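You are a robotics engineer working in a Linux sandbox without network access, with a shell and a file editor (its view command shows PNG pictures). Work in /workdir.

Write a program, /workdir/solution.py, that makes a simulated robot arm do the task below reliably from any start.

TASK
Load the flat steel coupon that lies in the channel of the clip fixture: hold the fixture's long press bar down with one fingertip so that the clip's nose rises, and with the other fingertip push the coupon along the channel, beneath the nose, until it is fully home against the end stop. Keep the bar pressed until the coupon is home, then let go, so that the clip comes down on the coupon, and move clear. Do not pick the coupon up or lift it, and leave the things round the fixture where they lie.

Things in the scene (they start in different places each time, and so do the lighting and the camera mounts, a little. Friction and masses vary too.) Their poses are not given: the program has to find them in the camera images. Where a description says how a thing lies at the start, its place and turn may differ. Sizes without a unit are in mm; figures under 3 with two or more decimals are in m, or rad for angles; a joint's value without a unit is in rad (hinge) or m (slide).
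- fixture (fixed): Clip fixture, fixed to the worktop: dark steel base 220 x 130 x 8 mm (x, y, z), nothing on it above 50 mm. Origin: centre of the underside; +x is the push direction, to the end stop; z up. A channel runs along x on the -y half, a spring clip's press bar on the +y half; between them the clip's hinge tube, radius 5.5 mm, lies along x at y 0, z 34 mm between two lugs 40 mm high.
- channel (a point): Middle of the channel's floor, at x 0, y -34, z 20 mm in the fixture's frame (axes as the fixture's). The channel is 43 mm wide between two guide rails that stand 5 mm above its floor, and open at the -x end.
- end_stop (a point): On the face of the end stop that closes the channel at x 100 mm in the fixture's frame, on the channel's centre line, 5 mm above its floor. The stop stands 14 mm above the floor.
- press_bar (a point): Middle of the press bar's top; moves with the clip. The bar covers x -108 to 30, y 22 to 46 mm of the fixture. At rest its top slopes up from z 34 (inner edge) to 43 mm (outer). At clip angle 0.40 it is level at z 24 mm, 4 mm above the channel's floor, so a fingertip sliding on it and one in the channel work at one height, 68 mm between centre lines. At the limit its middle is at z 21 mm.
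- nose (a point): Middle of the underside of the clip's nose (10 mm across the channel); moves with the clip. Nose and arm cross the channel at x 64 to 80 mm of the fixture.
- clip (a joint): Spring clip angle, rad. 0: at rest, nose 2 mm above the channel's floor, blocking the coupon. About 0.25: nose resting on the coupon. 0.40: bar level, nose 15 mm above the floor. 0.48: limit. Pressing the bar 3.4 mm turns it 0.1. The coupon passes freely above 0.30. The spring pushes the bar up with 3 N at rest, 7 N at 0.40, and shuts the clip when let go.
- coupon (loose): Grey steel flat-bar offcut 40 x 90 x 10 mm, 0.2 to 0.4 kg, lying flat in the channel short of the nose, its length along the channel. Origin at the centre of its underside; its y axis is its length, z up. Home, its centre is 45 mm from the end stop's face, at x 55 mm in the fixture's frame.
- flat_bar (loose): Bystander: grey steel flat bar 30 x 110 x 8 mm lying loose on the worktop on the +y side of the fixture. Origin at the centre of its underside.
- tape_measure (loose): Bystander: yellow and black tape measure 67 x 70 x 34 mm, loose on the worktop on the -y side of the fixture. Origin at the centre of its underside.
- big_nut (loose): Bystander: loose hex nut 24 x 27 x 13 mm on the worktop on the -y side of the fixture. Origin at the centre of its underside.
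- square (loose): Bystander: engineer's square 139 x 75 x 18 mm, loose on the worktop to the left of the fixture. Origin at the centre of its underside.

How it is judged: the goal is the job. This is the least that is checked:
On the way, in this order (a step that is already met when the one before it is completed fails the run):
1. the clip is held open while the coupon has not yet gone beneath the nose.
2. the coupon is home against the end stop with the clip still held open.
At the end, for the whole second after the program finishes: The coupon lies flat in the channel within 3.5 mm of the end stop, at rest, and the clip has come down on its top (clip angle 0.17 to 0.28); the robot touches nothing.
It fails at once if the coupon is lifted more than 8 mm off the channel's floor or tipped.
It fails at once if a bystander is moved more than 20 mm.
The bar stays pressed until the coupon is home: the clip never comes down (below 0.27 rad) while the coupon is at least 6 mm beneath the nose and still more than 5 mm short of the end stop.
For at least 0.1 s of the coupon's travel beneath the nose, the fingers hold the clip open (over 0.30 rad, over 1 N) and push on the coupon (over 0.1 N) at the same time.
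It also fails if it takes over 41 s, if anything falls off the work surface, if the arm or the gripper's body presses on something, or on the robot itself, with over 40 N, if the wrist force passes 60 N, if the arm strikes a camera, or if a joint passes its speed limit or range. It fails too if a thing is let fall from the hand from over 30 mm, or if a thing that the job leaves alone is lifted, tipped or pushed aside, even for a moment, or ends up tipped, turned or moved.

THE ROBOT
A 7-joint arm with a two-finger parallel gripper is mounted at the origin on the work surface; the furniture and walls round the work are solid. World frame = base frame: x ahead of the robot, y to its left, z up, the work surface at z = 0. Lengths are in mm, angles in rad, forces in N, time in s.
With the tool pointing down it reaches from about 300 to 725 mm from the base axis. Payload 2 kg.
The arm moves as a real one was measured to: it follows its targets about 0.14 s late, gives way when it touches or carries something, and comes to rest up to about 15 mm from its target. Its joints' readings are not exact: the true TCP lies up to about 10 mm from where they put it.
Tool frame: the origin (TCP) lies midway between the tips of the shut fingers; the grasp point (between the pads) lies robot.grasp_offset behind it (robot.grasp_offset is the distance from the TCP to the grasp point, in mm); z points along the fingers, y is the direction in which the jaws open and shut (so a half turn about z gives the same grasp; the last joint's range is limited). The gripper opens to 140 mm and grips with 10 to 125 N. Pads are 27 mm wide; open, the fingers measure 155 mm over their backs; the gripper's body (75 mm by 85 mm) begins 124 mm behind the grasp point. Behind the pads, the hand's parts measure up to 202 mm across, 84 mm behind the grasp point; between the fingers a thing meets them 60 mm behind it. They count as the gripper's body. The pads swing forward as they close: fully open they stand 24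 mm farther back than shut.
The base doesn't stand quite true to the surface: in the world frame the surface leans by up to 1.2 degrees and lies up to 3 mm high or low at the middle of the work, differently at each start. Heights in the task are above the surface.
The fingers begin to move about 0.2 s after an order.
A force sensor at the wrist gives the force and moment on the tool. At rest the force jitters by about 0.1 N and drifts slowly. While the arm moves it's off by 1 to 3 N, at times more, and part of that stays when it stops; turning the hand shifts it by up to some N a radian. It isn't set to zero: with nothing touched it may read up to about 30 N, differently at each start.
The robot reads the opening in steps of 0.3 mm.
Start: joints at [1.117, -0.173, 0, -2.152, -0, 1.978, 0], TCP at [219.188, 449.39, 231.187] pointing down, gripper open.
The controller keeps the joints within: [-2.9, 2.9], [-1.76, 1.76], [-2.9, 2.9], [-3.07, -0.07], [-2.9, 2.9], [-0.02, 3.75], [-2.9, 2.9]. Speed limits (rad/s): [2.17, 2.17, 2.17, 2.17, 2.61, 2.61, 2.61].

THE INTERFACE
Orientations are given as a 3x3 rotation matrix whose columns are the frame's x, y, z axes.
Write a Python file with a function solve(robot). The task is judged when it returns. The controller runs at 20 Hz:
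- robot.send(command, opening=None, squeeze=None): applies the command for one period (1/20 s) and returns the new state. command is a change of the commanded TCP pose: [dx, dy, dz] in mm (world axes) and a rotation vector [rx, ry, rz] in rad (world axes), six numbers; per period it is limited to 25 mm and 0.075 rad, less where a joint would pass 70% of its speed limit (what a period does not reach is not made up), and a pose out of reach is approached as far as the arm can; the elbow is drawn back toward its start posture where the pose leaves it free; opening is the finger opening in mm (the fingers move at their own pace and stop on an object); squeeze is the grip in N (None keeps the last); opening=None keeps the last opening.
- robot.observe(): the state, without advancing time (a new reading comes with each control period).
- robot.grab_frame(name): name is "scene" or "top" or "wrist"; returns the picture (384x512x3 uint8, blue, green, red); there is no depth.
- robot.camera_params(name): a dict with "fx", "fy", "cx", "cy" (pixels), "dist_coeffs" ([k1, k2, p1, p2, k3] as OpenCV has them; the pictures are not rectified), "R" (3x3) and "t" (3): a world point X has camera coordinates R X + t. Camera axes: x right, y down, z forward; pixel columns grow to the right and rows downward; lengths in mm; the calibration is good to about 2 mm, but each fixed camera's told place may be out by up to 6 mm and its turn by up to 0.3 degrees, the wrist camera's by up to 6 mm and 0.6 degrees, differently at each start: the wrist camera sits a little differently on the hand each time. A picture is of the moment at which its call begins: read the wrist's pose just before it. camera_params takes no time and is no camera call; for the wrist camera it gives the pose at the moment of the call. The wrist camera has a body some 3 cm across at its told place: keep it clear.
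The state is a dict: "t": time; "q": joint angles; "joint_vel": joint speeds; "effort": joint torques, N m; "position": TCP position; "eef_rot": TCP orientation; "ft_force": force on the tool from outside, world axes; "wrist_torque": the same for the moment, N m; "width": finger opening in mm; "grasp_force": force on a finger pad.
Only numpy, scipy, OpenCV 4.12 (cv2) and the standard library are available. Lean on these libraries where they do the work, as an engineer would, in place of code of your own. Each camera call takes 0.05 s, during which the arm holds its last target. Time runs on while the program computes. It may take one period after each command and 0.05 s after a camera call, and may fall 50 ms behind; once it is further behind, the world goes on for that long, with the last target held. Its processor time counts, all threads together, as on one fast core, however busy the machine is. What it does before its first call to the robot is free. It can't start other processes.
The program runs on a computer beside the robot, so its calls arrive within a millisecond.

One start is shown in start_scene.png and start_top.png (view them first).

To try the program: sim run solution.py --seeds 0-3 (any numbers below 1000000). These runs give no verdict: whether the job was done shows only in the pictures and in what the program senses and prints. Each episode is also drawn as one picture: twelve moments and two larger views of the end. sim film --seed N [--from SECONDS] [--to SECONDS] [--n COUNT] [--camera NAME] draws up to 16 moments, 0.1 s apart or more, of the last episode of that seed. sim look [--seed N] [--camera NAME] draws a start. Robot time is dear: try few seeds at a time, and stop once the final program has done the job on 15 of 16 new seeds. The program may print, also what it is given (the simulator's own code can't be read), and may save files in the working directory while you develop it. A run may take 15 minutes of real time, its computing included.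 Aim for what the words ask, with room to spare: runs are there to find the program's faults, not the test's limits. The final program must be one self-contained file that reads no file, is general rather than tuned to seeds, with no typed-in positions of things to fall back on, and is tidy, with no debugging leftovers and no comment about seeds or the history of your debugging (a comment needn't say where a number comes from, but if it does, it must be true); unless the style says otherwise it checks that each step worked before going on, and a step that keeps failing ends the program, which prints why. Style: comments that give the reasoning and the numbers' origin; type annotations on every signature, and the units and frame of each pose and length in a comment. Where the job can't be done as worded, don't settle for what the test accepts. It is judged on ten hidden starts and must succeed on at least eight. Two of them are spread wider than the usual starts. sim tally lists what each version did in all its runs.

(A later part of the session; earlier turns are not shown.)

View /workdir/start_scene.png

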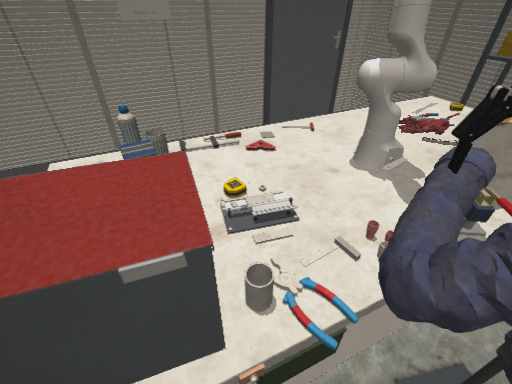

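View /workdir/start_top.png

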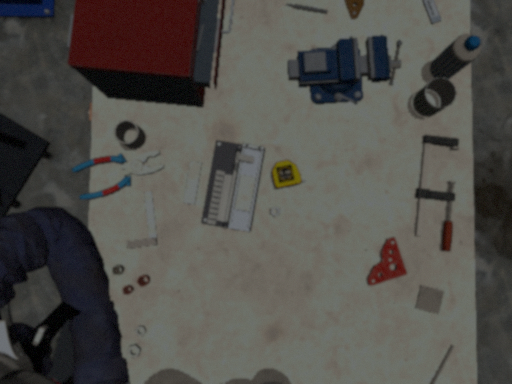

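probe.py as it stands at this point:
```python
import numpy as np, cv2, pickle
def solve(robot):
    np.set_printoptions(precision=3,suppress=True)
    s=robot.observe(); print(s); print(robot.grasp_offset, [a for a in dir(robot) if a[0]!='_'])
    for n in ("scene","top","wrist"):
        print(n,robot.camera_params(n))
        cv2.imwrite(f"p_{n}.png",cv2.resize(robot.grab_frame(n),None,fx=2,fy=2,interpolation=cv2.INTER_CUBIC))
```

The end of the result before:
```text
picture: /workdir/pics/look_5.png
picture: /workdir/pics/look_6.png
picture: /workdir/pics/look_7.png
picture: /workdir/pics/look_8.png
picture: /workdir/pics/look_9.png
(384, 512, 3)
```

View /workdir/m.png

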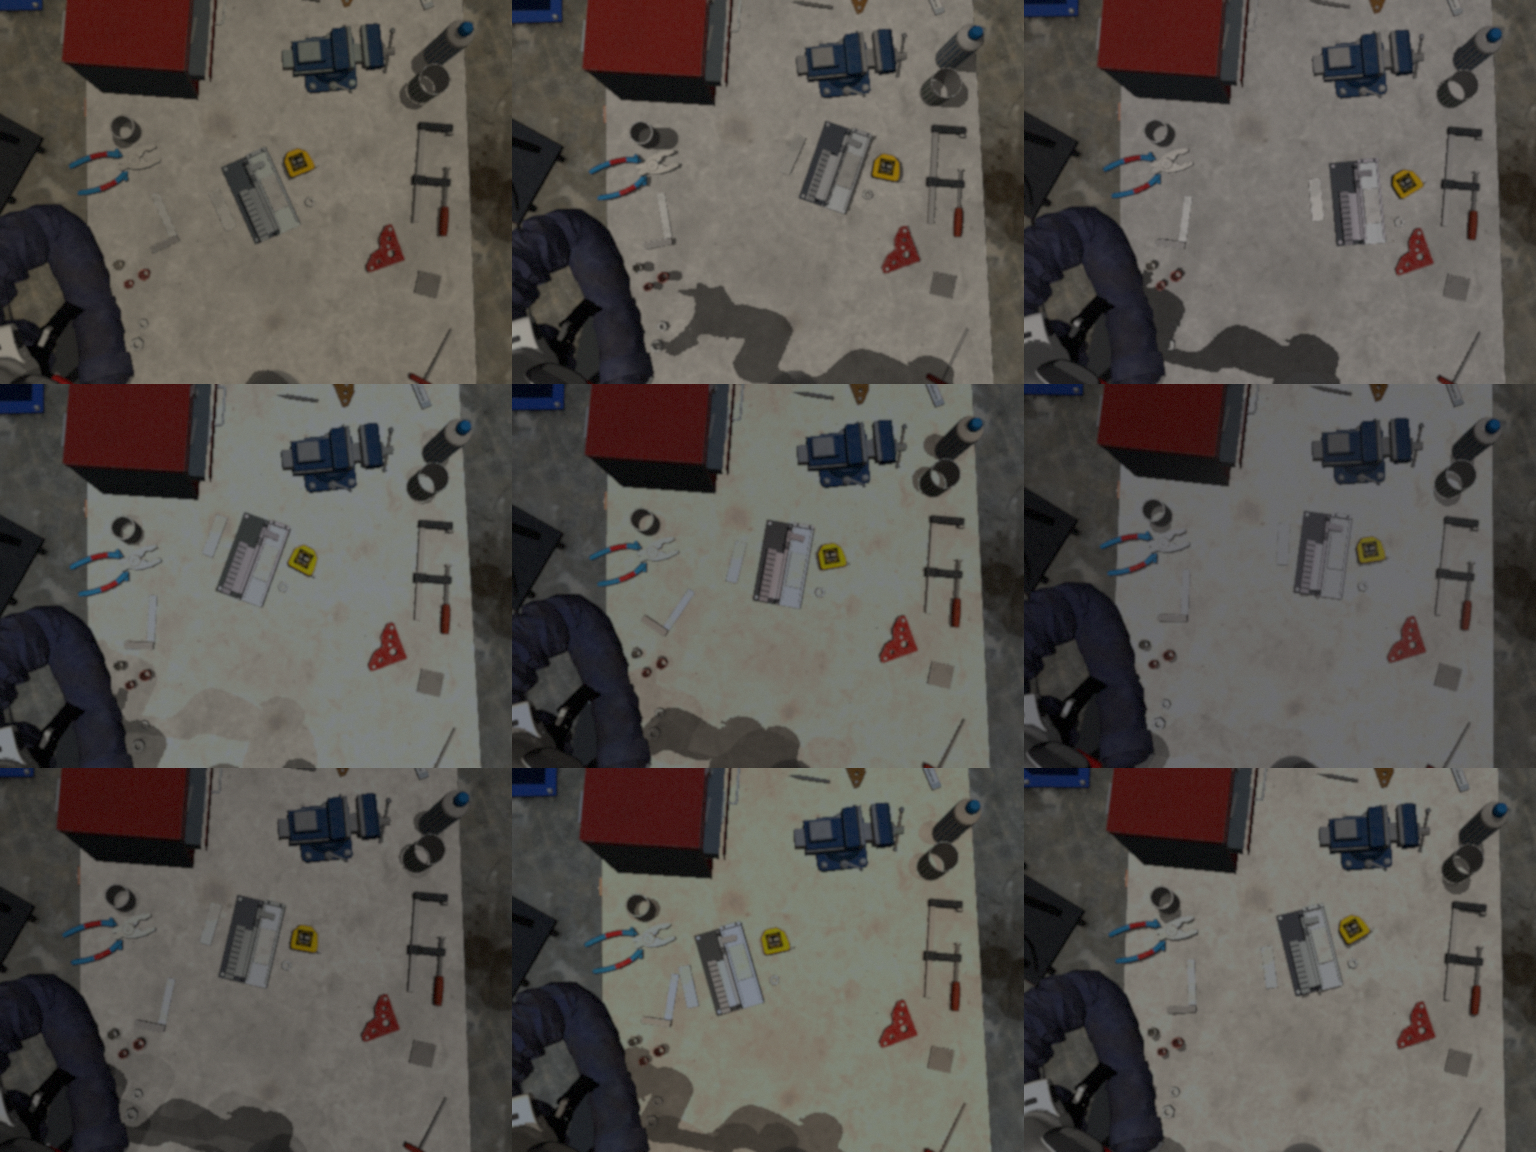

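```bash
cd /workdir; mkdir -p d; cat > probe.py <<'E'
import numpy as np, cv2, pickle
from scipy.spatial.transform import Rotation as Rot
def back(c,uv,z):
    R,t=np.array(c['R']),np.array(c['t']);C=-R.T@t
    d=R.T@np.array([(uv[0]-c['cx'])/c['fx'],(uv[1]-c['cy'])/c['fy'],1]);return C+d*(z-C[2])/d[2]
def solve(robot):
    np.set_printoptions(precision=2,suppress=True)
    s=robot.observe(); log=[]; shots=[]
    c=robot.camera_params('top'); shots.append(('top',robot.grab_frame('top'),c,s))
    P=[back(c,np.array(u)/2,8) for u in [(535,384),(607,234),(693,272),(623,425)]]
    ctr=np.mean(P,0); d=P[1]-P[0]+P[2]-P[3]; yaw=np.arctan2(d[1],d[0]); print(ctr,yaw)
    F=Rot.from_euler('z',yaw).as_matrix(); Rt=F@np.diag([1,-1,-1])
    cp=s['position'].copy(); cR=s['eef_rot'].copy()
    def go(p,R,T,op=None,hold=12):
        nonlocal cp,cR,s
        n=int(T*20); dp=p-cp; dr=Rot.from_matrix(R@cR.T).as_rotvec()
        u=np.linspace(0,1,n+1); w=np.diff(3*u*u-2*u**3)
        for k in list(w)+[0]*hold:
            s=robot.send(np.r_[dp*k,dr*k],opening=op); cp=cp+dp*k; log.append((cp,s))
        cR=R
        print(round(s['t'],2),'err',s['position']-cp,Rot.from_matrix(s['eef_rot']@R.T).as_rotvec()*57.3,s['ft_force'],s['width'])
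    def shot():
        c=robot.camera_params('wrist'); st=robot.observe(); shots.append(('wrist',robot.grab_frame('wrist'),c,st))
    go(cp+[0,0,50],cR,0.6,hold=0)
    go(ctr+F@[60,0,150],Rt,2.5); shot()
    go(ctr+F@[70,0,60],Rt,1); shot()
    go(ctr+F@[0,0,60],Rt,1); shot()
    go(ctr+F@[-85,0,60],Rt,1); shot()
    go(ctr+F@[-85,0,60],Rt,1,op=60); shot()
    go(ctr+F@[70,0,60],Rt,1.5,op=60); shot()
    go(ctr+F@[70,0,60],Rt,1,op=0); shot()
    go(ctr+F@[0,100,60],Rt,1,op=60); shot()
    pickle.dump((shots,log),open('d/p0.pkl','wb'))
    for i,sh in enumerate(shots): cv2.imwrite(f'd/w{i}.png',sh[1])
E
sim run probe.py --seeds 0; python3 -c "
import cv2,numpy as np
im=[cv2.imread(f'd/w{i}.png') for i in range(9)]
cv2.imwrite('m.png',np.vstack([np.hstack(im[i:i+3]) for i in (0,3,6)]))
cv2.imwrite('m2.png',cv2.resize(im[2],None,fx=3,fy=3,interpolation=cv2.INTER_CUBIC))"; ls pics
```

View /workdir/m.png

View /workdir/m2.png

```text
seed 0: ran (17.15 s)
  peaks (forces smoothed over 0.04 s; joint_speed as a share of its limit): {'wrist_N': 1.34, 'joint_speed': 0.36}
  printed:
    [629.3  -70.06   8.  ] -0.43877880451124257
    0.65 err [  1.17   2.36 -16.71] [-0.14  0.07 -0.  ] [ 2.04  5.81 -6.83] 139.84099999999998
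    3.75 err [-0.76  3.99 -5.1 ] [ 0.27 -0.35  0.84] [ 5.38  0.32 -8.09] 139.84099999999998
    5.4 err [-0.6   3.22 -4.68] [0.29 0.4  0.76] [ 5.04  0.6  -7.96] 139.84099999999998
    7.05 err [ 5.14  3.13 -6.1 ] [0.45 0.51 0.7 ] [ 5.4   0.3  -7.55] 139.84099999999998
    8.7 err [ 4.22  1.72 -5.56] [0.82 0.67 0.56] [ 5.45  0.17 -7.53] 139.84099999999998
    10.35 err [ 4.31  3.22 -5.59] [0.76 0.68 0.63] [ 5.36 -0.12 -7.55] 60.03099999999999
    12.5 err [-2.67  4.68 -2.26] [ 0.05 -0.33 -0.77] [ 5.36  0.31 -7.39] 60.03099999999999
    14.15 err [-2.74  4.56 -2.29] [ 0.08 -0.32 -0.79] [ 5.07  0.59 -7.43] 0.0
    15.8 err [ 5.06  4.94 -6.27] [0.85 0.51 0.68] [ 5.44  0.35 -7.82] 60.03099999999999
seed 0 drawn, picture: /workdir/pics/film_2_0.png
1 run
film_2_0.png
look_1.png
look_2.png
look_3.png
look_4.png
look_5.png
look_6.png
look_7.png
look_8.png
look_9.png
```

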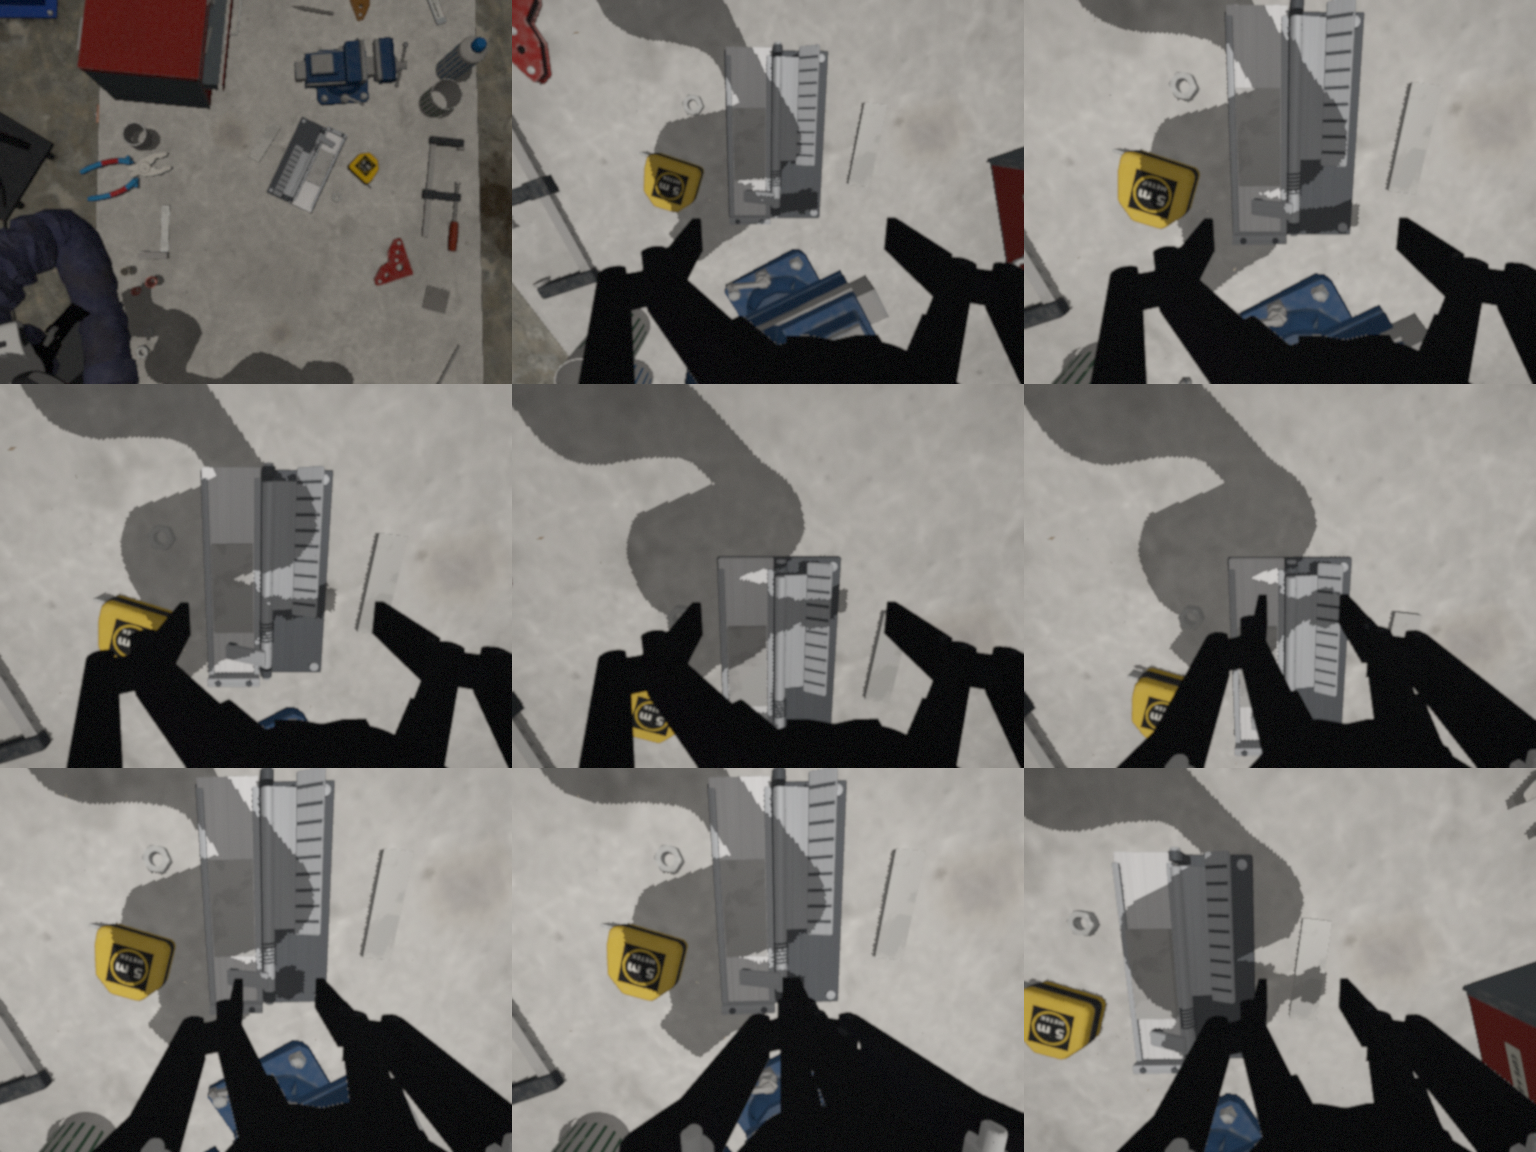

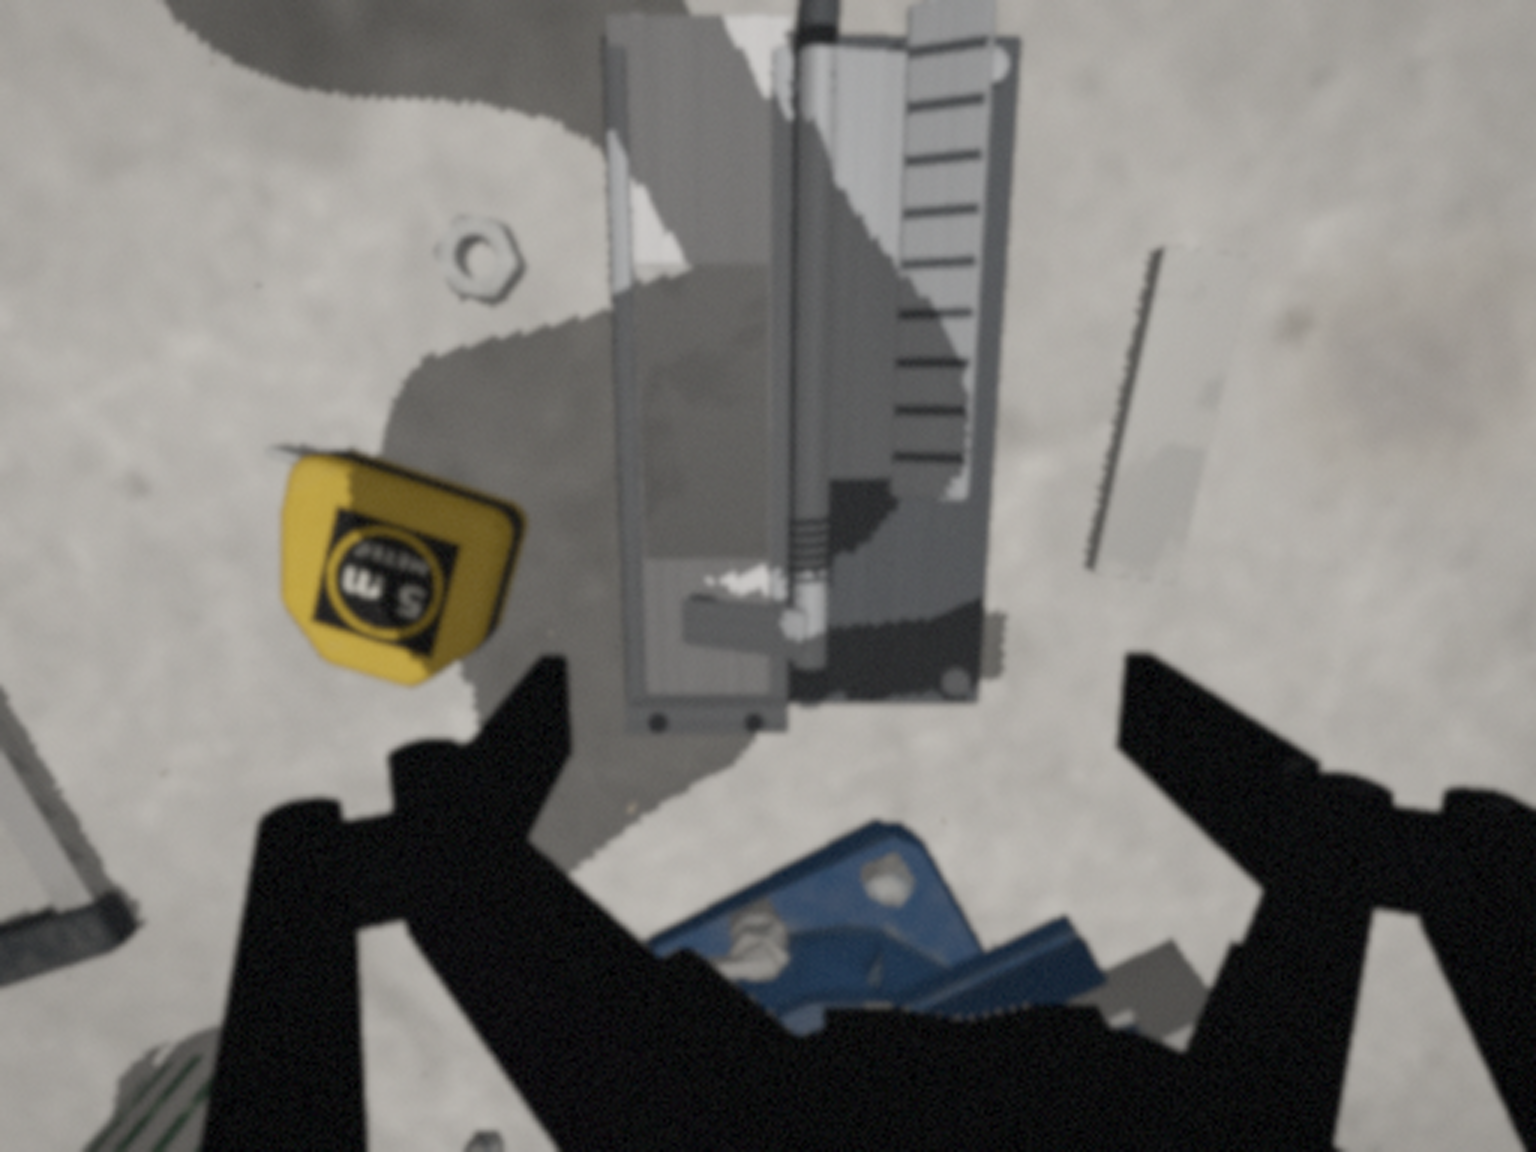

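```bash
cd /workdir; cat > vis0.py <<'E'
import numpy as np, cv2
from scipy.spatial.transform import Rotation as Rot
def project(cam,P):
    X=P@np.asarray(cam['R']).T+cam['t']; x=X[...,:2]/X[...,2:]
    k=cam['dist_coeffs']; r2=(x*x).sum(-1,keepdims=True)
    return x*(1+k[0]*r2+k[1]*r2*r2)*[cam['fx'],cam['fy']]+[cam['cx'],cam['cy']]
def sample(img,uv):
    uv=uv.astype(np.float32); return cv2.remap(img,uv[...,0],uv[...,1],cv2.INTER_LINEAR,borderMode=cv2.BORDER_REPLICATE)
PATCH=[(-110,110,-65,65,.45),(-110,110,-62,-6,1.0),(-100,90,-6,6,.85),(-100,30,6,24,.9),(-108,30,24,46,.8)]
def coarse(img,cam):
    S=4.;xs=np.arange(180,950,S);ys=np.arange(-480,480,S)
    G=np.stack([*np.meshgrid(xs,ys),np.full((len(ys),len(xs)),15.)],-1)
    g=np.log(cv2.GaussianBlur(img.max(2).astype(np.float32),(0,0),.7)+5)
    plan=sample(g,project(cam,G))
    h=36;u=np.arange(-h,h+1)*S;U,V=np.meshgrid(u,u);res=[]
    for a in np.radians(np.arange(-180,180,4)):
        x=np.cos(a)*U+np.sin(a)*V;y=-np.sin(a)*U+np.cos(a)*V
        T=np.ones_like(x)
        for x0,x1,y0,y1,v in PATCH: T[(x>x0)&(x<x1)&(y>y0)&(y<y1)]=v
        T=cv2.GaussianBlur(np.log(T).astype(np.float32),(0,0),.7)
        r=cv2.matchTemplate(plan,T,cv2.TM_CCOEFF_NORMED)
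        _,m,_,(i,j)=cv2.minMaxLoc(r);res.append((m,xs[i+h],ys[j+h],np.degrees(a)))
    return sorted(res)[::-1]
E
python3 -c "
from vis0 import *
import pickle,time
sh,log=pickle.load(open('d/p0.pkl','rb'))
for i in range(10):
    im=sh[0][1] if i==0 else cv2.imread(f'pics/look_{i}.png')
    t=time.time();r=coarse(im,sh[0][2]);b=r[0];o=[x for x in r if np.hypot(x[1]-b[1],x[2]-b[2])>40 or abs(x[3]-b[3])>25][0]
    print(np.round(b,2),np.round(o,2),time.time()-t)
# ortho
c=sh[3][2]
for k in (1,2,3,8):
  c=sh[k][2]; st=sh[k][3]; C=-c['R'].T@c['t']; print(st['eef_rot'].T@(C-st['position']), (c['R']@st['eef_rot']).round(4).ravel())
import itertools
cv2.imwrite('m.png',np.hstack([cv2.resize(cv2.convertScaleAbs(sh[k][1][y:y+260,x:x+170],alpha=1.3),None,fx=4,fy=4,interpolation=cv2.INTER_CUBIC) for k,x,y in ((3,180,60),(8,80,65))]))
"
```

View /workdir/m.png

```text
[  0.89 628.   -68.   -24.  ] [ 6.40e-01  7.88e+02  3.00e+02 -9.20e+01] 0.058656930923461914
[  0.87 548.    52.    24.  ] [ 6.30e-01  8.04e+02  3.32e+02 -9.20e+01] 0.05403542518615723
[   0.83  620.   -112.    -20.  ] [ 6.60e-01  7.96e+02  3.24e+02 -9.20e+01] 0.05386829376220703
[   0.82  532.   -140.      4.  ] [ 6.60e-01  7.96e+02  3.12e+02 -9.20e+01] 0.05447101593017578
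[  0.87 600.    72.   -20.  ] [ 6.50e-01  7.68e+02  3.32e+02 -9.20e+01] 0.05368471145629883
[  0.86 588.    24.   -12.  ] [ 6.60e-01  7.88e+02  3.24e+02 -9.20e+01] 0.0539247989654541
[  0.84 612.   -48.    -8.  ] [ 5.80e-01  8.04e+02  3.16e+02 -9.20e+01] 0.05328726768493652
[  0.86 604.    76.   -12.  ] [ 6.10e-01  8.04e+02  3.32e+02 -9.20e+01] 0.05366849899291992
[  0.85 532.   164.    16.  ] [ 6.50e-01  7.84e+02  3.32e+02 -9.20e+01] 0.05352663993835449
[  0.84 580.   -16.    12.  ] [ 6.40e-01  8.00e+02  2.96e+02 -9.60e+01] 0.053496360778808594
[ -73.38053021   18.2174254  -224.08196902] [ 1.900e-03 -1.000e+00 -3.000e-04  9.757e-01  2.000e-03 -2.193e-01
  2.193e-01  1.000e-04  9.757e-01]
[ -73.38459767   18.21487136 -224.08086265] [ 1.900e-03 -1.000e+00 -3.000e-04  9.757e-01  1.900e-03 -2.193e-01
  2.193e-01  1.000e-04  9.757e-01]
[ -73.38407785   18.2135124  -224.07359618] [ 1.900e-03 -1.000e+00 -3.000e-04  9.757e-01  1.900e-03 -2.193e-01
  2.193e-01  1.000e-04  9.757e-01]
[ -73.37262923   18.21820647 -224.08920143] [ 2.000e-03 -1.000e+00 -3.000e-04  9.756e-01  2.000e-03 -2.193e-01
  2.193e-01  1.000e-04  9.757e-01]
```

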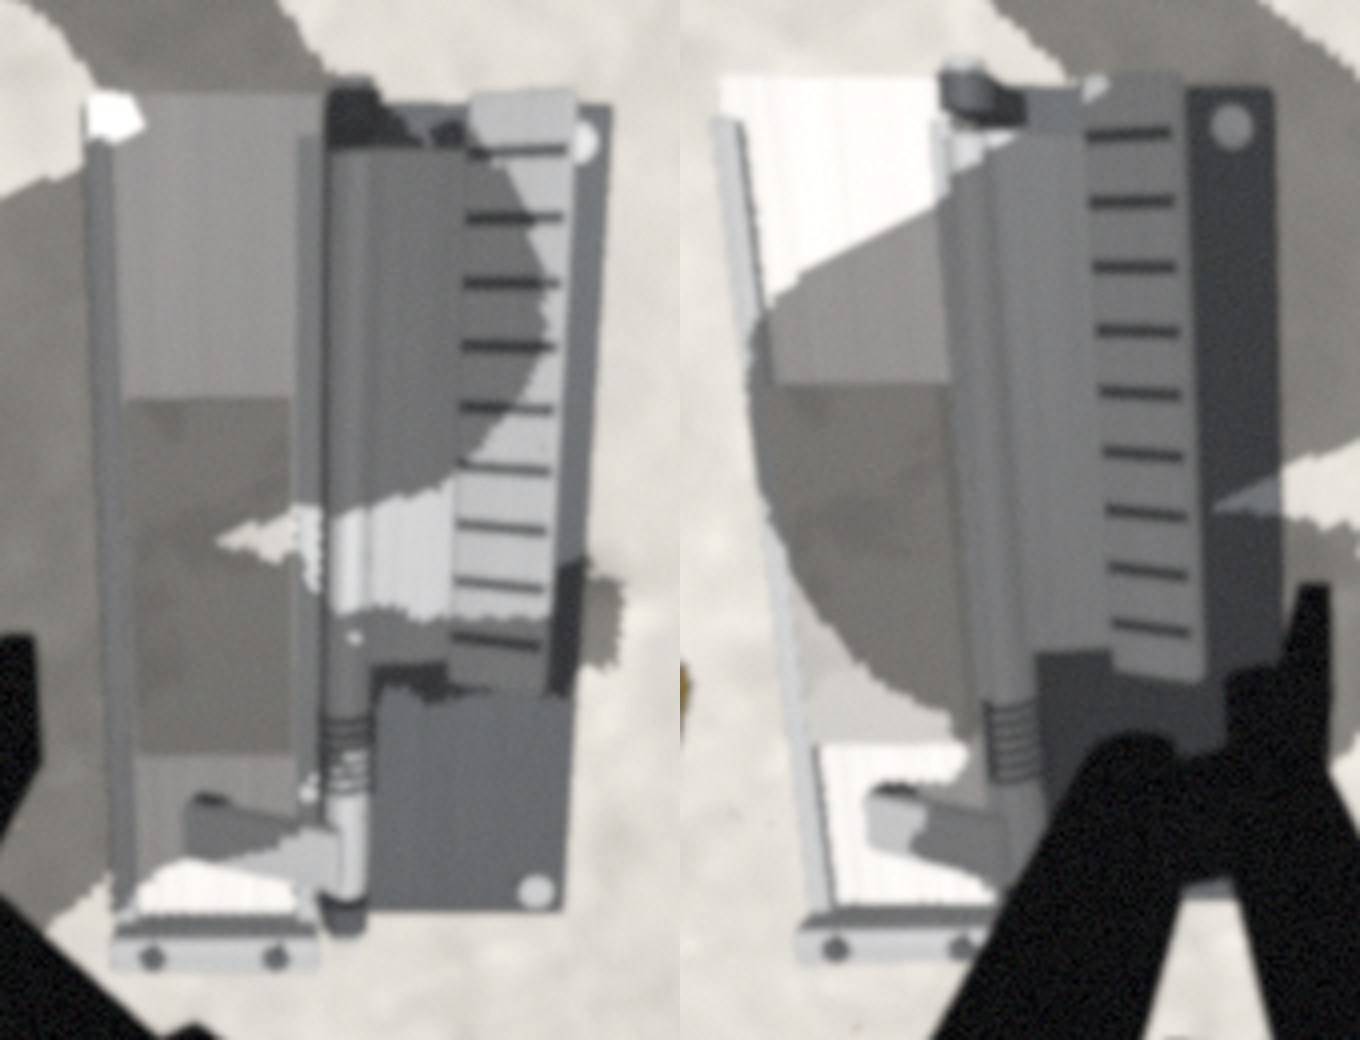

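```bash
cd /workdir; cat > meas.py <<'E'
from vis0 import *
import pickle
from scipy.optimize import least_squares
np.set_printoptions(precision=2,suppress=True)
sh,log=pickle.load(open('d/p0.pkl','rb'))
def a(u,v): return np.array([180+(u+.5)/4-.5,60+(v+.5)/4-.5])
def b(u,v): return np.array([80+(u-680+.5)/4-.5,65+(v+.5)/4-.5])
def c(u,v): return np.array([(u+.5)/3-.5,(v+.5)/3-.5])
K=[(3,(-110,65,8),a(612,104)),(3,(110,65,8),a(563,911)),(3,(-108,46.26,42.7),a(576,88)),(3,(-108,24.16,33.36),a(470,94)),
(8,(-110,65,8),b(1272,87)),(8,(30,46.26,42.7),b(1205,682)),(8,(-108,46.26,42.7),b(1184,71)),(8,(30,24.16,33.36),b(1113,670)),
(2,(-110,65,8),c(1021,37)),(2,(110,65,8),c(977,701)),(2,(30,46.26,42.7),c(968,500))]
U={'s0':[(3,a(578,143)),(8,b(1231,126)),(2,c(993,64))],'s1':[(3,a(536,891)),(2,c(955,682))],
'e0':[(3,a(152,958)),(8,b(835,948)),(2,c(658,722))],'e1':[(3,a(276,958)),(8,b(962,948)),(2,c(754,722))],
'g0':[(3,a(518,151)),(8,b(1129,134)),(2,c(949,46))],'g4':[(3,a(506,408)),(8,b(1140,393)),(2,c(938,262))],'g8':[(3,a(496,641)),(8,b(1151,629)),(2,c(928,458))],
'g8a':[(3,a(452,636)),(8,b(1113,624))],'g8b':[(3,a(540,646)),(8,b(1189,633))],
'stopc':[(3,a(111,972)),(8,b(798,962)),(2,c(626,732))],'blk':[(3,a(88,92)),(8,b(720,76)),(2,c(608,15))]}
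def res(p):
    R=Rot.from_rotvec(p[:3]).as_matrix();t=p[3:6];dR=Rot.from_rotvec(p[6:9]).as_matrix()
    def pr(k,P):
        cm=dict(sh[k][2]);cm['R']=dR@cm['R'];cm['t']=dR@cm['t'];return project(cm,R@np.array(P)+t)
    r=[pr(k,P)-uv for k,P,uv in K]
    for i,(n,o) in enumerate(U.items()): r+=[pr(k,p[9+3*i:12+3*i])-uv for k,uv in o]
    return np.r_[np.concatenate(r),p[6:9]*50]
s=least_squares(res,np.r_[0,0,-.43,629,-70,0,0,0,0,np.tile([0,0,20],len(U))])
print(np.degrees(s.x[:3]),s.x[3:6],np.degrees(s.x[6:9]));print(s.fun)
for i,n in enumerate(U):print(n,s.x[9+3*i:12+3*i])
cv2.imwrite('m.png',np.vstack([cv2.resize(cv2.convertScaleAbs(sh[k][1][195:275,150:430],alpha=2),None,fx=5,fy=5,interpolation=cv2.INTER_NEAREST) for k in (1,5,8)]))
E
python3 meas.py
```

View /workdir/m.png

```text
[ -2.08   1.28 -25.02] [626.67 -66.71  -3.73] [ 0.14 -0.62 -0.61]
[-0.06  0.02 -0.15 -0.08  0.88 -0.11 -0.5  -0.05  0.66 -0.2  -0.25  0.02
 -0.6  -0.41  1.05  0.03 -0.52  0.09 -0.15  0.53 -0.31  0.26 -0.08  0.16
  0.11 -0.01 -0.03 -0.15 -0.23 -0.02  0.22  0.02  0.12  0.24  0.22  0.12
 -0.32 -0.35  0.01  0.19  0.08 -0.05 -0.08 -0.13  0.24  0.12  0.02 -0.08
 -0.24 -0.04  0.2   0.14  0.02 -0.1  -0.2  -0.04  0.    0.35  0.09 -0.21
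 -0.09 -0.14  0.    0.28 -0.   -0.28  0.    0.16 -0.   -0.16  0.27 -0.03
 -0.06 -0.08 -0.2   0.1   0.09  0.37  0.13 -0.19 -0.21 -0.17  0.12 -0.54
 -0.53]
s0 [-99.84  54.75  15.63]
s1 [99.27 54.6  14.74]
e0 [104.03 -51.11  33.67]
e1 [104.58 -19.02  34.54]
g0 [-95.18  34.29  40.59]
g4 [-39.3   34.05  40.71]
g8 [16.99 34.02 40.27]
g8a [16.97 24.22 35.75]
g8b [16.63 43.43 44.99]
stopc [108.56 -61.87  32.02]
blk [-109.8   -60.88   17.12]
```

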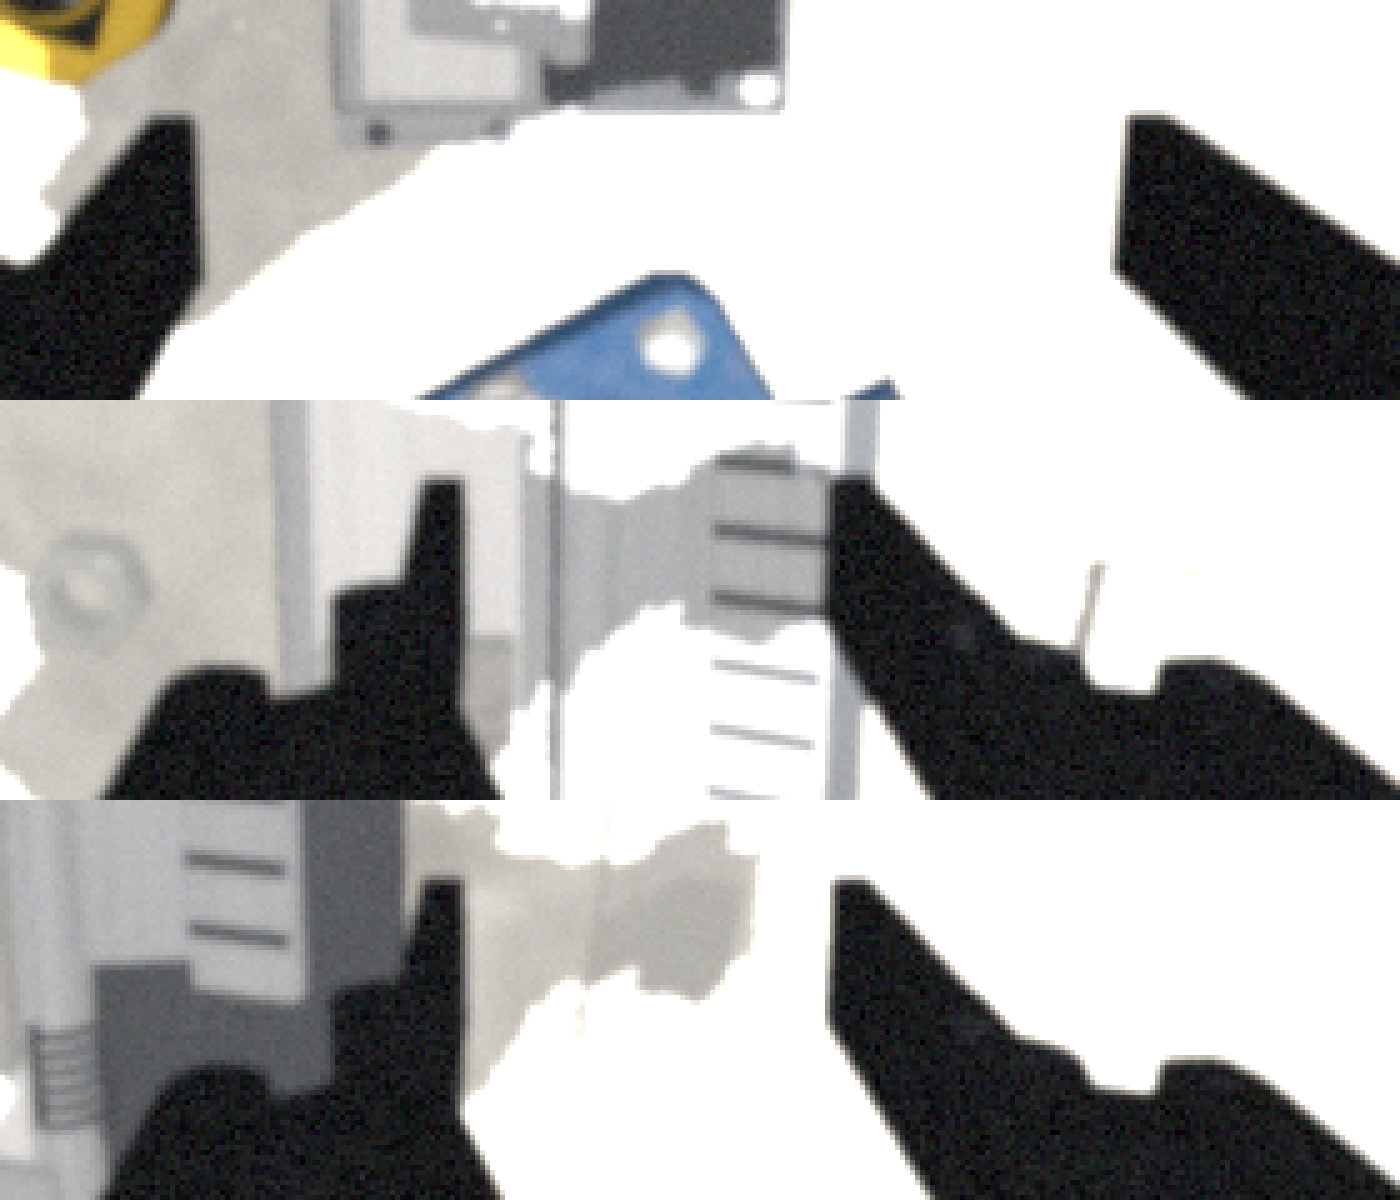

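```bash
cd /workdir; cat > core.py <<'E'
from collections import deque
from dataclasses import dataclass
from typing import Any

import cv2
import numpy as np
from scipy.ndimage import gaussian_filter1d
from scipy.optimize import least_squares
from scipy.spatial.transform import Rotation

Array = np.ndarray
Camera = dict[str, Any]  # as robot.camera_params gives it: world (mm) -> pixels

DT = 0.05  # s, one control period

# ---- The fixture: mm in the fixture frame, from the task's description ----
HINGE_Z = 34.0
LANE_Y = 34.0  # the bar's centre line is at +LANE_Y, the channel's at -LANE_Y
BAR_LEVEL_Z = 24.0
BAR_LEVEL_ANGLE = 0.40  # rad
BAR_LIMIT_Z = 21.0
COUPON_TOP_Z = 30.0
COUPON_LENGTH = 90.0
HOME_REAR_X = 10.0  # the coupon's rear end when its front touches the stop at x 100

# ---- Its markings: mm in the fixture frame, triangulated from wrist pictures ----
GROOVE_X = -95.0 + 14.0 * np.arange(9)  # dark lines across the bar, 22 x 2 mm
BASE_SCREWS = [(-100.0, 55.0, 13.0), (100.0, 55.0, 13.0)]  # bright, radius 5 mm
STOP_SCREWS = [(104.5, -50.0, 34.5), (104.5, -18.0, 34.5)]  # dark, radius 3 mm
# Plan for the top camera: x0, x1, y0, y1 and brightness relative to the worktop.
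PLAN = [(-110, 110, -65, 65, 0.45), (-110, 110, -62, -6, 1.0), (-100, 90, -6, 6, 0.85),
        (-100, 30, 6, 24, 0.9), (-108, 30, 24, 46, 0.8)]

# ---- The hand: mm in the tool frame, from the robot's description ----
PAD_HALF_WIDTH = 13.5
PAD_THICKNESS = 7.5  # (155 over the backs - 140 opening) / 2
OPEN_SETBACK = 24.0
WORK_OPENING = 2 * LANE_Y - PAD_THICKNESS
DOWN = np.diag([1.0, -1.0, -1.0])


class StepFailed(Exception):
    """A step did not work; the message says why."""


@dataclass
class Pose:
    """A frame within its parent (the world unless said otherwise): axes, and origin in mm."""
    rot: Array
    pos: Array

    def to_parent(self, points: Array) -> Array:
        return np.asarray(points) @ self.rot.T + self.pos

    def to_local(self, points: Array) -> Array:
        return (np.asarray(points) - self.pos) @ self.rot

    def nudged(self, change: Array) -> "Pose":
        """Shifted by change[:3] (mm) and turned by change[3:] (rad), in the parent's axes."""
        return Pose(Rotation.from_rotvec(change[3:]).as_matrix() @ self.rot, self.pos + change[:3])

    def minus(self, other: "Pose") -> Array:
        """The change that nudges other into this pose."""
        return np.r_[self.pos - other.pos, Rotation.from_matrix(self.rot @ other.rot.T).as_rotvec()]


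@dataclass
class View:
    """A wrist picture with the camera's told calibration and the TCP's read pose (world)."""
    grey: Array
    camera: Camera
    tool: Pose


@dataclass
class Mark:
    """A small convex patch that stands out from its surroundings; mm in its owner's frame."""
    centre: Array
    outline: Array
    bright: bool
    window: tuple[float, float]  # mm, half width and half height of the template in the picture


def project(camera: Camera, points: Array) -> Array:
    """Pixels of world points (mm)."""
    matrix = np.array([[camera["fx"], 0, camera["cx"]], [0, camera["fy"], camera["cy"]], [0, 0, 1]])
    pixels, _ = cv2.projectPoints(np.reshape(points, (-1, 3)).astype(float),
                                  cv2.Rodrigues(np.asarray(camera["R"], float))[0],
                                  np.asarray(camera["t"], float), matrix,
                                  np.asarray(camera["dist_coeffs"], float))
    return pixels.reshape(*np.shape(points)[:-1], 2)


def remounted(camera: Camera, mount: Array) -> Camera:
    """The camera corrected by mount: a shift (mm) and a turn (rad) in its own axes."""
    turn = Rotation.from_rotvec(mount[3:]).as_matrix()
    return {**camera, "R": turn @ camera["R"], "t": turn @ camera["t"] + mount[:3]}


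def plan_view(image: Array, camera: Camera, frame: Pose, xs: Array, ys: Array, z: float) -> Array:
    """The picture resampled on a grid (mm in frame) at height z: rows follow ys, columns xs."""
    grid = np.stack([*np.meshgrid(xs, ys), np.full((len(ys), len(xs)), z)], axis=-1)
    pixels = project(camera, frame.to_parent(grid)).astype(np.float32)
    return cv2.remap(image, pixels, None, cv2.INTER_LINEAR, borderMode=cv2.BORDER_REPLICATE)


def yawed(angle: float) -> Array:
    return Rotation.from_euler("z", angle).as_matrix()


def log_brightness(grey: Array) -> Array:
    """On a log scale an edge has the same contrast in light and in shadow."""
    return np.log(grey.astype(np.float32) + 5.0)


def find_fixture_from_top(image: Array, camera: Camera) -> tuple[Pose, float]:
    """Rough world pose of the fixture, and the correlation (at most 1) of its plan there."""
    cell, half = 4.0, 36
    xs, ys = np.arange(160.0, 920.0, cell), np.arange(-520.0, 520.0, cell)
    smooth = cv2.GaussianBlur(log_brightness(image.max(axis=2)), (0, 0), 0.7)
    worktop = plan_view(smooth, camera, Pose(np.eye(3), np.zeros(3)), xs, ys, 15.0)
    u, v = np.meshgrid(*[np.arange(-half, half + 1) * cell] * 2)
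    found = []
    for yaw in np.radians(np.arange(-180, 180, 2)):
        x, y = np.cos(yaw) * u + np.sin(yaw) * v, np.cos(yaw) * v - np.sin(yaw) * u
        plan = np.zeros(u.shape, np.float32)
        for x0, x1, y0, y1, brightness in PLAN:
            plan[(x > x0) & (x < x1) & (y > y0) & (y < y1)] = np.log(brightness)
        match = cv2.matchTemplate(worktop, cv2.GaussianBlur(plan, (0, 0), 0.7), cv2.TM_CCOEFF_NORMED)
        _, score, _, (column, row) = cv2.minMaxLoc(match)
        found.append((score, xs[column + half], ys[row + half], yaw))
    score, x, y, yaw = max(found)
    return Pose(yawed(yaw), np.array([x, y, 0.0])), score


def fixture_marks(clip_angle: float) -> list[Mark]:
    """The grooves, then the screws, in the fixture frame, with the clip at clip_angle (rad)."""
    clip = Pose(Rotation.from_euler("x", BAR_LEVEL_ANGLE - clip_angle).as_matrix(),
                np.array([0.0, 0.0, HINGE_Z]))
    groove = np.array([[-1, -11, 0], [1, -11, 0], [1, 11, 0], [-1, 11, 0]])
    turn = np.linspace(0, 2 * np.pi, 16, endpoint=False)
    disc = np.stack([np.cos(turn), np.sin(turn), np.zeros(16)], axis=1)
    centres = [np.array([x, LANE_Y, BAR_LEVEL_Z - HINGE_Z]) for x in GROOVE_X]
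    return ([Mark(clip.to_parent(c), clip.to_parent(c + groove), False, (13, 5)) for c in centres]
            + [Mark(c, c + 5 * disc, True, (7, 7)) for c in np.array(BASE_SCREWS)]
            + [Mark(c, c + 3 * disc, False, (5, 4)) for c in np.array(STOP_SCREWS)])


def fingertip_marks(opening: float) -> list[Mark]:
    """The black pads' inner corners nearest the camera, in the tool frame, fingers wide open."""
    marks = []
    for side in (-1, 1):
        corner = np.array([-PAD_HALF_WIDTH, side * opening / 2, -OPEN_SETBACK])
        box = [[x, side * y, z] for x in (0, 2 * PAD_HALF_WIDTH)
               for y in (0, PAD_THICKNESS) for z in (0, -30)]
        marks.append(Mark(corner, corner + box, False, (5, 5)))
    return marks


def match_mark(grey: Array, camera: Camera, owner: Pose, mark: Mark, reach: int) -> Array:
    """Correlation with the mark at each shift of up to reach pixels from where it is expected."""
    centre = owner.to_parent(mark.centre)
    pixel = project(camera, centre)
    depth = (camera["R"] @ centre + camera["t"])[2]
    half = np.round(np.array(mark.window) * camera["fx"] / depth).astype(int)
    size, fine = 2 * half + 1, 8  # drawn 8 times finer, so that edges fall between pixels
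    outline = (project(camera, owner.to_parent(mark.outline)) - pixel + half + 0.5) * fine - 0.5
    drawing = np.zeros(size[::-1] * fine, np.float32)
    cv2.fillConvexPoly(drawing, cv2.convexHull(np.round(outline).astype(np.int32)),
                       1.0 if mark.bright else -1.0)
    template = cv2.GaussianBlur(cv2.resize(drawing, size, interpolation=cv2.INTER_AREA), (0, 0), 0.8)
    patch = cv2.getRectSubPix(grey, size + 2 * reach, pixel)
    return cv2.matchTemplate(patch, template, cv2.TM_CCOEFF_NORMED)


def locate_mark(grey: Array, camera: Camera, owner: Pose, mark: Mark, reach: int) -> Array | None:
    """The pixel of the mark's centre, or None if it is not clearly there."""
    match = match_mark(grey, camera, owner, mark, reach)
    _, score, _, (u, v) = cv2.minMaxLoc(match)
    if score < 0.6 or not (0 < u < 2 * reach and 0 < v < 2 * reach):
        return None
    lines = match[v, u - 1:u + 2], match[v - 1:v + 2, u]
    vertex = [0.5 * (a - c) / (a - 2 * b + c - 1e-9) for a, b, c in lines]
    return project(camera, owner.to_parent(mark.centre)) + [u - reach, v - reach] + vertex


def lock_on(view: View, mount: Array, rough: Pose) -> Pose:
    """The pose near rough at which all marks match at once: one groove alone looks like the next."""
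    camera, marks = remounted(view.camera, mount), fixture_marks(0.0)
    reach, slack = 36, 10
    centres = np.array([mark.centre for mark in marks])
    expected = project(camera, rough.to_parent(centres))
    image = log_brightness(view.grey)
    matches = [match_mark(image, camera, rough, mark, reach + slack).clip(0) ** 2 for mark in marks]
    found = []
    for yaw in np.radians(np.arange(-5.0, 5.1, 1.0)):
        for height in np.arange(-16.0, 16.1, 4.0):
            pose = rough.nudged(np.array([0, 0, height, 0, 0, yaw]))
            moved = project(camera, pose.to_parent(centres)) - expected
            starts = (np.round(moved).astype(int) + slack).clip(0, 2 * slack)
            total = sum(match[v:v + 2 * reach + 1, u:u + 2 * reach + 1]
                        for match, (u, v) in zip(matches, starts))
            _, score, _, shift = cv2.minMaxLoc(total)
            found.append((score, pose, expected + moved + shift - reach))
    _, pose, pixels = max(found, key=lambda entry: entry[0])

    def misfit(change: Array) -> Array:
        moved = pose.nudged(np.r_[change[:3], 0, 0, change[3]])
        return (project(camera, moved.to_parent(centres)) - pixels).ravel()

    change = least_squares(misfit, np.zeros(4), x_scale=[1, 1, 1, 0.01]).x
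    return pose.nudged(np.r_[change[:3], 0, 0, change[3]])


def survey(views: list[View], opening: float, fixture: Pose, mount: Array) -> tuple[Pose, Array]:
    """Fit the fixture's world pose and the camera's mount together to all views."""
    for reach in (5, 3):
        sightings = []
        for view in views:
            camera, image = remounted(view.camera, mount), log_brightness(view.grey)
            marks = [(m.centre, locate_mark(image, camera, fixture, m, reach)) for m in fixture_marks(0.0)]
            tips = [(view.tool.to_parent(m.centre), locate_mark(view.grey, camera, view.tool, m, reach))
                    for m in fingertip_marks(opening)]
            sightings.append([[pair for pair in group if pair[1] is not None] for group in (marks, tips)])
        if sum(len(m) for m, _ in sightings) < 8 * len(views):
            raise StepFailed("too few of the fixture's marks are in the wrist pictures")

        def misfit(x: Array) -> Array:
            pose, errors = fixture.nudged(x[:6]), []
            for view, (marks, tips) in zip(views, sightings):
                points = [pose.to_parent(p) for p, _ in marks] + [p for p, _ in tips]
                pixels = project(remounted(view.camera, x[6:]), np.array(points))
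                errors.append((pixels - [pixel for _, pixel in marks + tips]).ravel() / 0.3)
            return np.concatenate([*errors, x[6:9] / 4.0, x[9:] / 0.007, pose.rot[:2, 2] / 0.015])

        fit = least_squares(misfit, np.r_[np.zeros(6), mount], loss="soft_l1",
                            x_scale=[1, 1, 1, 0.004, 0.004, 0.004] * 2, ftol=1e-4)
        fixture, mount = fixture.nudged(fit.x[:6]), fit.x[6:]
    print('survey', [(len(a), len(b)) for a, b in sightings], 'med', np.median(abs(fit.fun)) * .3, 'rms', np.std(fit.fun) * .3, fixture.pos.round(1), Rotation.from_matrix(fixture.rot).as_euler('xyz', True).round(2), mount[:3].round(1), np.degrees(mount[3:]).round(2))
    return fixture, mount


def rough_mount(view: View, opening: float) -> Array:
    """The sideways shift of the camera (mm, its own axes) that puts the fingertips where they are seen."""
    shifts = []
    for mark in fingertip_marks(opening):
        pixel = locate_mark(np.minimum(view.grey, 50), view.camera, view.tool, mark, 18)
        if pixel is None:
            raise StepFailed("a fingertip is not where the wrist camera should see it")
        corner = view.tool.to_parent(mark.centre)
        depth = (view.camera["R"] @ corner + view.camera["t"])[2]
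        shifts.append((pixel - project(view.camera, corner)) * depth / view.camera["fx"])
    return np.r_[np.mean(shifts, axis=0), np.zeros(4)]


def find_coupon(views: list[View], fixture: Pose, mount: Array) -> float:
    """x of the coupon's rear end, mm in the fixture frame."""
    step = 0.5
    xs, ys = np.arange(-104.0, 64.0, step), -LANE_Y + np.arange(-16.0, 16.1, 2.0)
    slopes = np.vstack([gaussian_filter1d(
        plan_view(log_brightness(v.grey), remounted(v.camera, mount), fixture, xs, ys, COUPON_TOP_Z),
        1.0 / step, axis=1, order=1) / step for v in views])
    slope = np.median(slopes, axis=0)
    n = round(COUPON_LENGTH / step)
    score = np.minimum(-slope[:-n], slope[n:])
    i = score.argmax()
    print('coupon', xs[i], score[i], np.max(score[abs(xs[:-n]-xs[i])>5]), xs[slope.argmin()], slope.min(), xs[slope.argmax()], slope.max())
    return float(xs[i])


class Arm:
    """Moves the TCP along world poses and trims away the offset at which the arm would settle."""

    def __init__(self, robot: Any) -> None:
        self.robot = robot
        self.state = robot.observe()
        self.sent = self.pose
        self.wanted = deque([self.pose] * 3, maxlen=3)
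        self.trim = np.zeros(6)

    @property
    def pose(self) -> Pose:
        return Pose(np.array(self.state["eef_rot"]), np.array(self.state["position"]))

    def step(self, wanted: Pose, opening: float | None = None, gain: float | Array = 0.12) -> None:
        self.wanted.append(wanted)
        change = wanted.nudged(self.trim).minus(self.sent)
        self.state = self.robot.send(change, opening=opening)
        self.sent = self.sent.nudged(change)
        self.trim += gain * self.wanted[0].minus(self.pose)

    def move(self, goal: Pose, speed: float, opening: float | None = None, hold: float = 0.0) -> None:
        start = self.wanted[-1]
        change = goal.minus(start)
        seconds = max(np.linalg.norm(change[:3]) / speed, np.linalg.norm(change[3:]) / 0.7, 0.4)
        for u in np.linspace(0, 1, round(seconds / DT) + 1)[1:]:
            self.step(start.nudged(change * u * u * (3 - 2 * u)), opening, gain=0.04)
        for _ in range(round(hold / DT)):
            self.step(goal, opening)

    def look(self) -> View:
        self.state = self.robot.observe()
        camera = self.robot.camera_params("wrist")
        grey = cv2.cvtColor(self.robot.grab_frame("wrist"), cv2.COLOR_BGR2GRAY)
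        return View(grey.astype(np.float32), camera, self.pose)


def above(fixture: Pose, x: float, y: float, z: float) -> Pose:
    return Pose(fixture.rot @ DOWN, fixture.to_parent(np.array([x, y, z], float)))
E
cat > rec.py <<'E'

import pickle as _pk, time as _tm
class _Rec:
    def __init__(s,r): s.r=r; s.log=[]; s.shots=[]; s.grasp_offset=r.grasp_offset
    def observe(s): return s.r.observe()
    def camera_params(s,n): return s.r.camera_params(n)
    def send(s,c,opening=None,squeeze=None):
        st=s.r.send(c,opening=opening,squeeze=squeeze); s.log.append((np.array(c),st)); return st
    def grab_frame(s,n):
        c=s.r.camera_params(n); st=s.r.observe(); im=s.r.grab_frame(n); s.shots.append((n,im,c,st)); return im
_solve=solve
_X={}
def solve(robot):
    np.set_printoptions(precision=2,suppress=True)
    r=_Rec(robot)
    try: _solve(r)
    finally:
        n='d/r%08d.pkl'%int(abs(r.shots[0][2]['t'][0]*r.shots[0][2]['t'][1])*1000%1e8); print(n)
        _pk.dump((r.shots,r.log,_X),open(n,'wb'))
E
cat > test0.py <<'E'
from core import *
import pickle,time
sh,log=pickle.load(open('d/p0.pkl','rb'))
t=time.time()
F,s=find_fixture_from_top(sh[0][1],sh[0][2]);print(F.pos,s,time.time()-t)
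V=[View(cv2.cvtColor(im,cv2.COLOR_BGR2GRAY).astype(np.float32),c,Pose(st['eef_rot'],st['position'])) for n,im,c,st in sh[1:5]]
m=rough_mount(V[2],139.84);print(m)
F=lock_on(V[2],m,F);print(F.pos,time.time()-t)
F,m=survey(V[2:3],139.84,F,m);print(time.time()-t)
F,m=survey(V,139.84,F,m);print(time.time()-t)
find_coupon(V,F,m)
E
python3 test0.py
```

```text
[628. -68.   0.] 0.8982958197593689 0.1454463005065918
[2.95646527 5.15111915 0.         0.         0.         0.        ]
[618.9700243  -70.00164188  -6.95266279] 0.16522860527038574
survey [(8, 2)] med 0.0970334918475757 rms 0.37298279331121637 [620.2 -70.3  -6.9] [ -0.72   1.23 -24.51] [ 2.5  4.  -2.7] [ 0.02 -0.01 -0.16]
0.19389009475708008
survey [(10, 2), (11, 2), (8, 2), (10, 2)] med 0.22825679521598374 rms 0.4491478382529752 [620.3 -69.6  -7.7] [ -0.65   1.11 -24.73] [ 4.9  3.5 -3.2] [-0.14 -0.62 -0.27]
0.26012706756591797
coupon -39.5 0.039715186 0.0015918673 -39.5 -0.039715186 50.0 0.055717077
```

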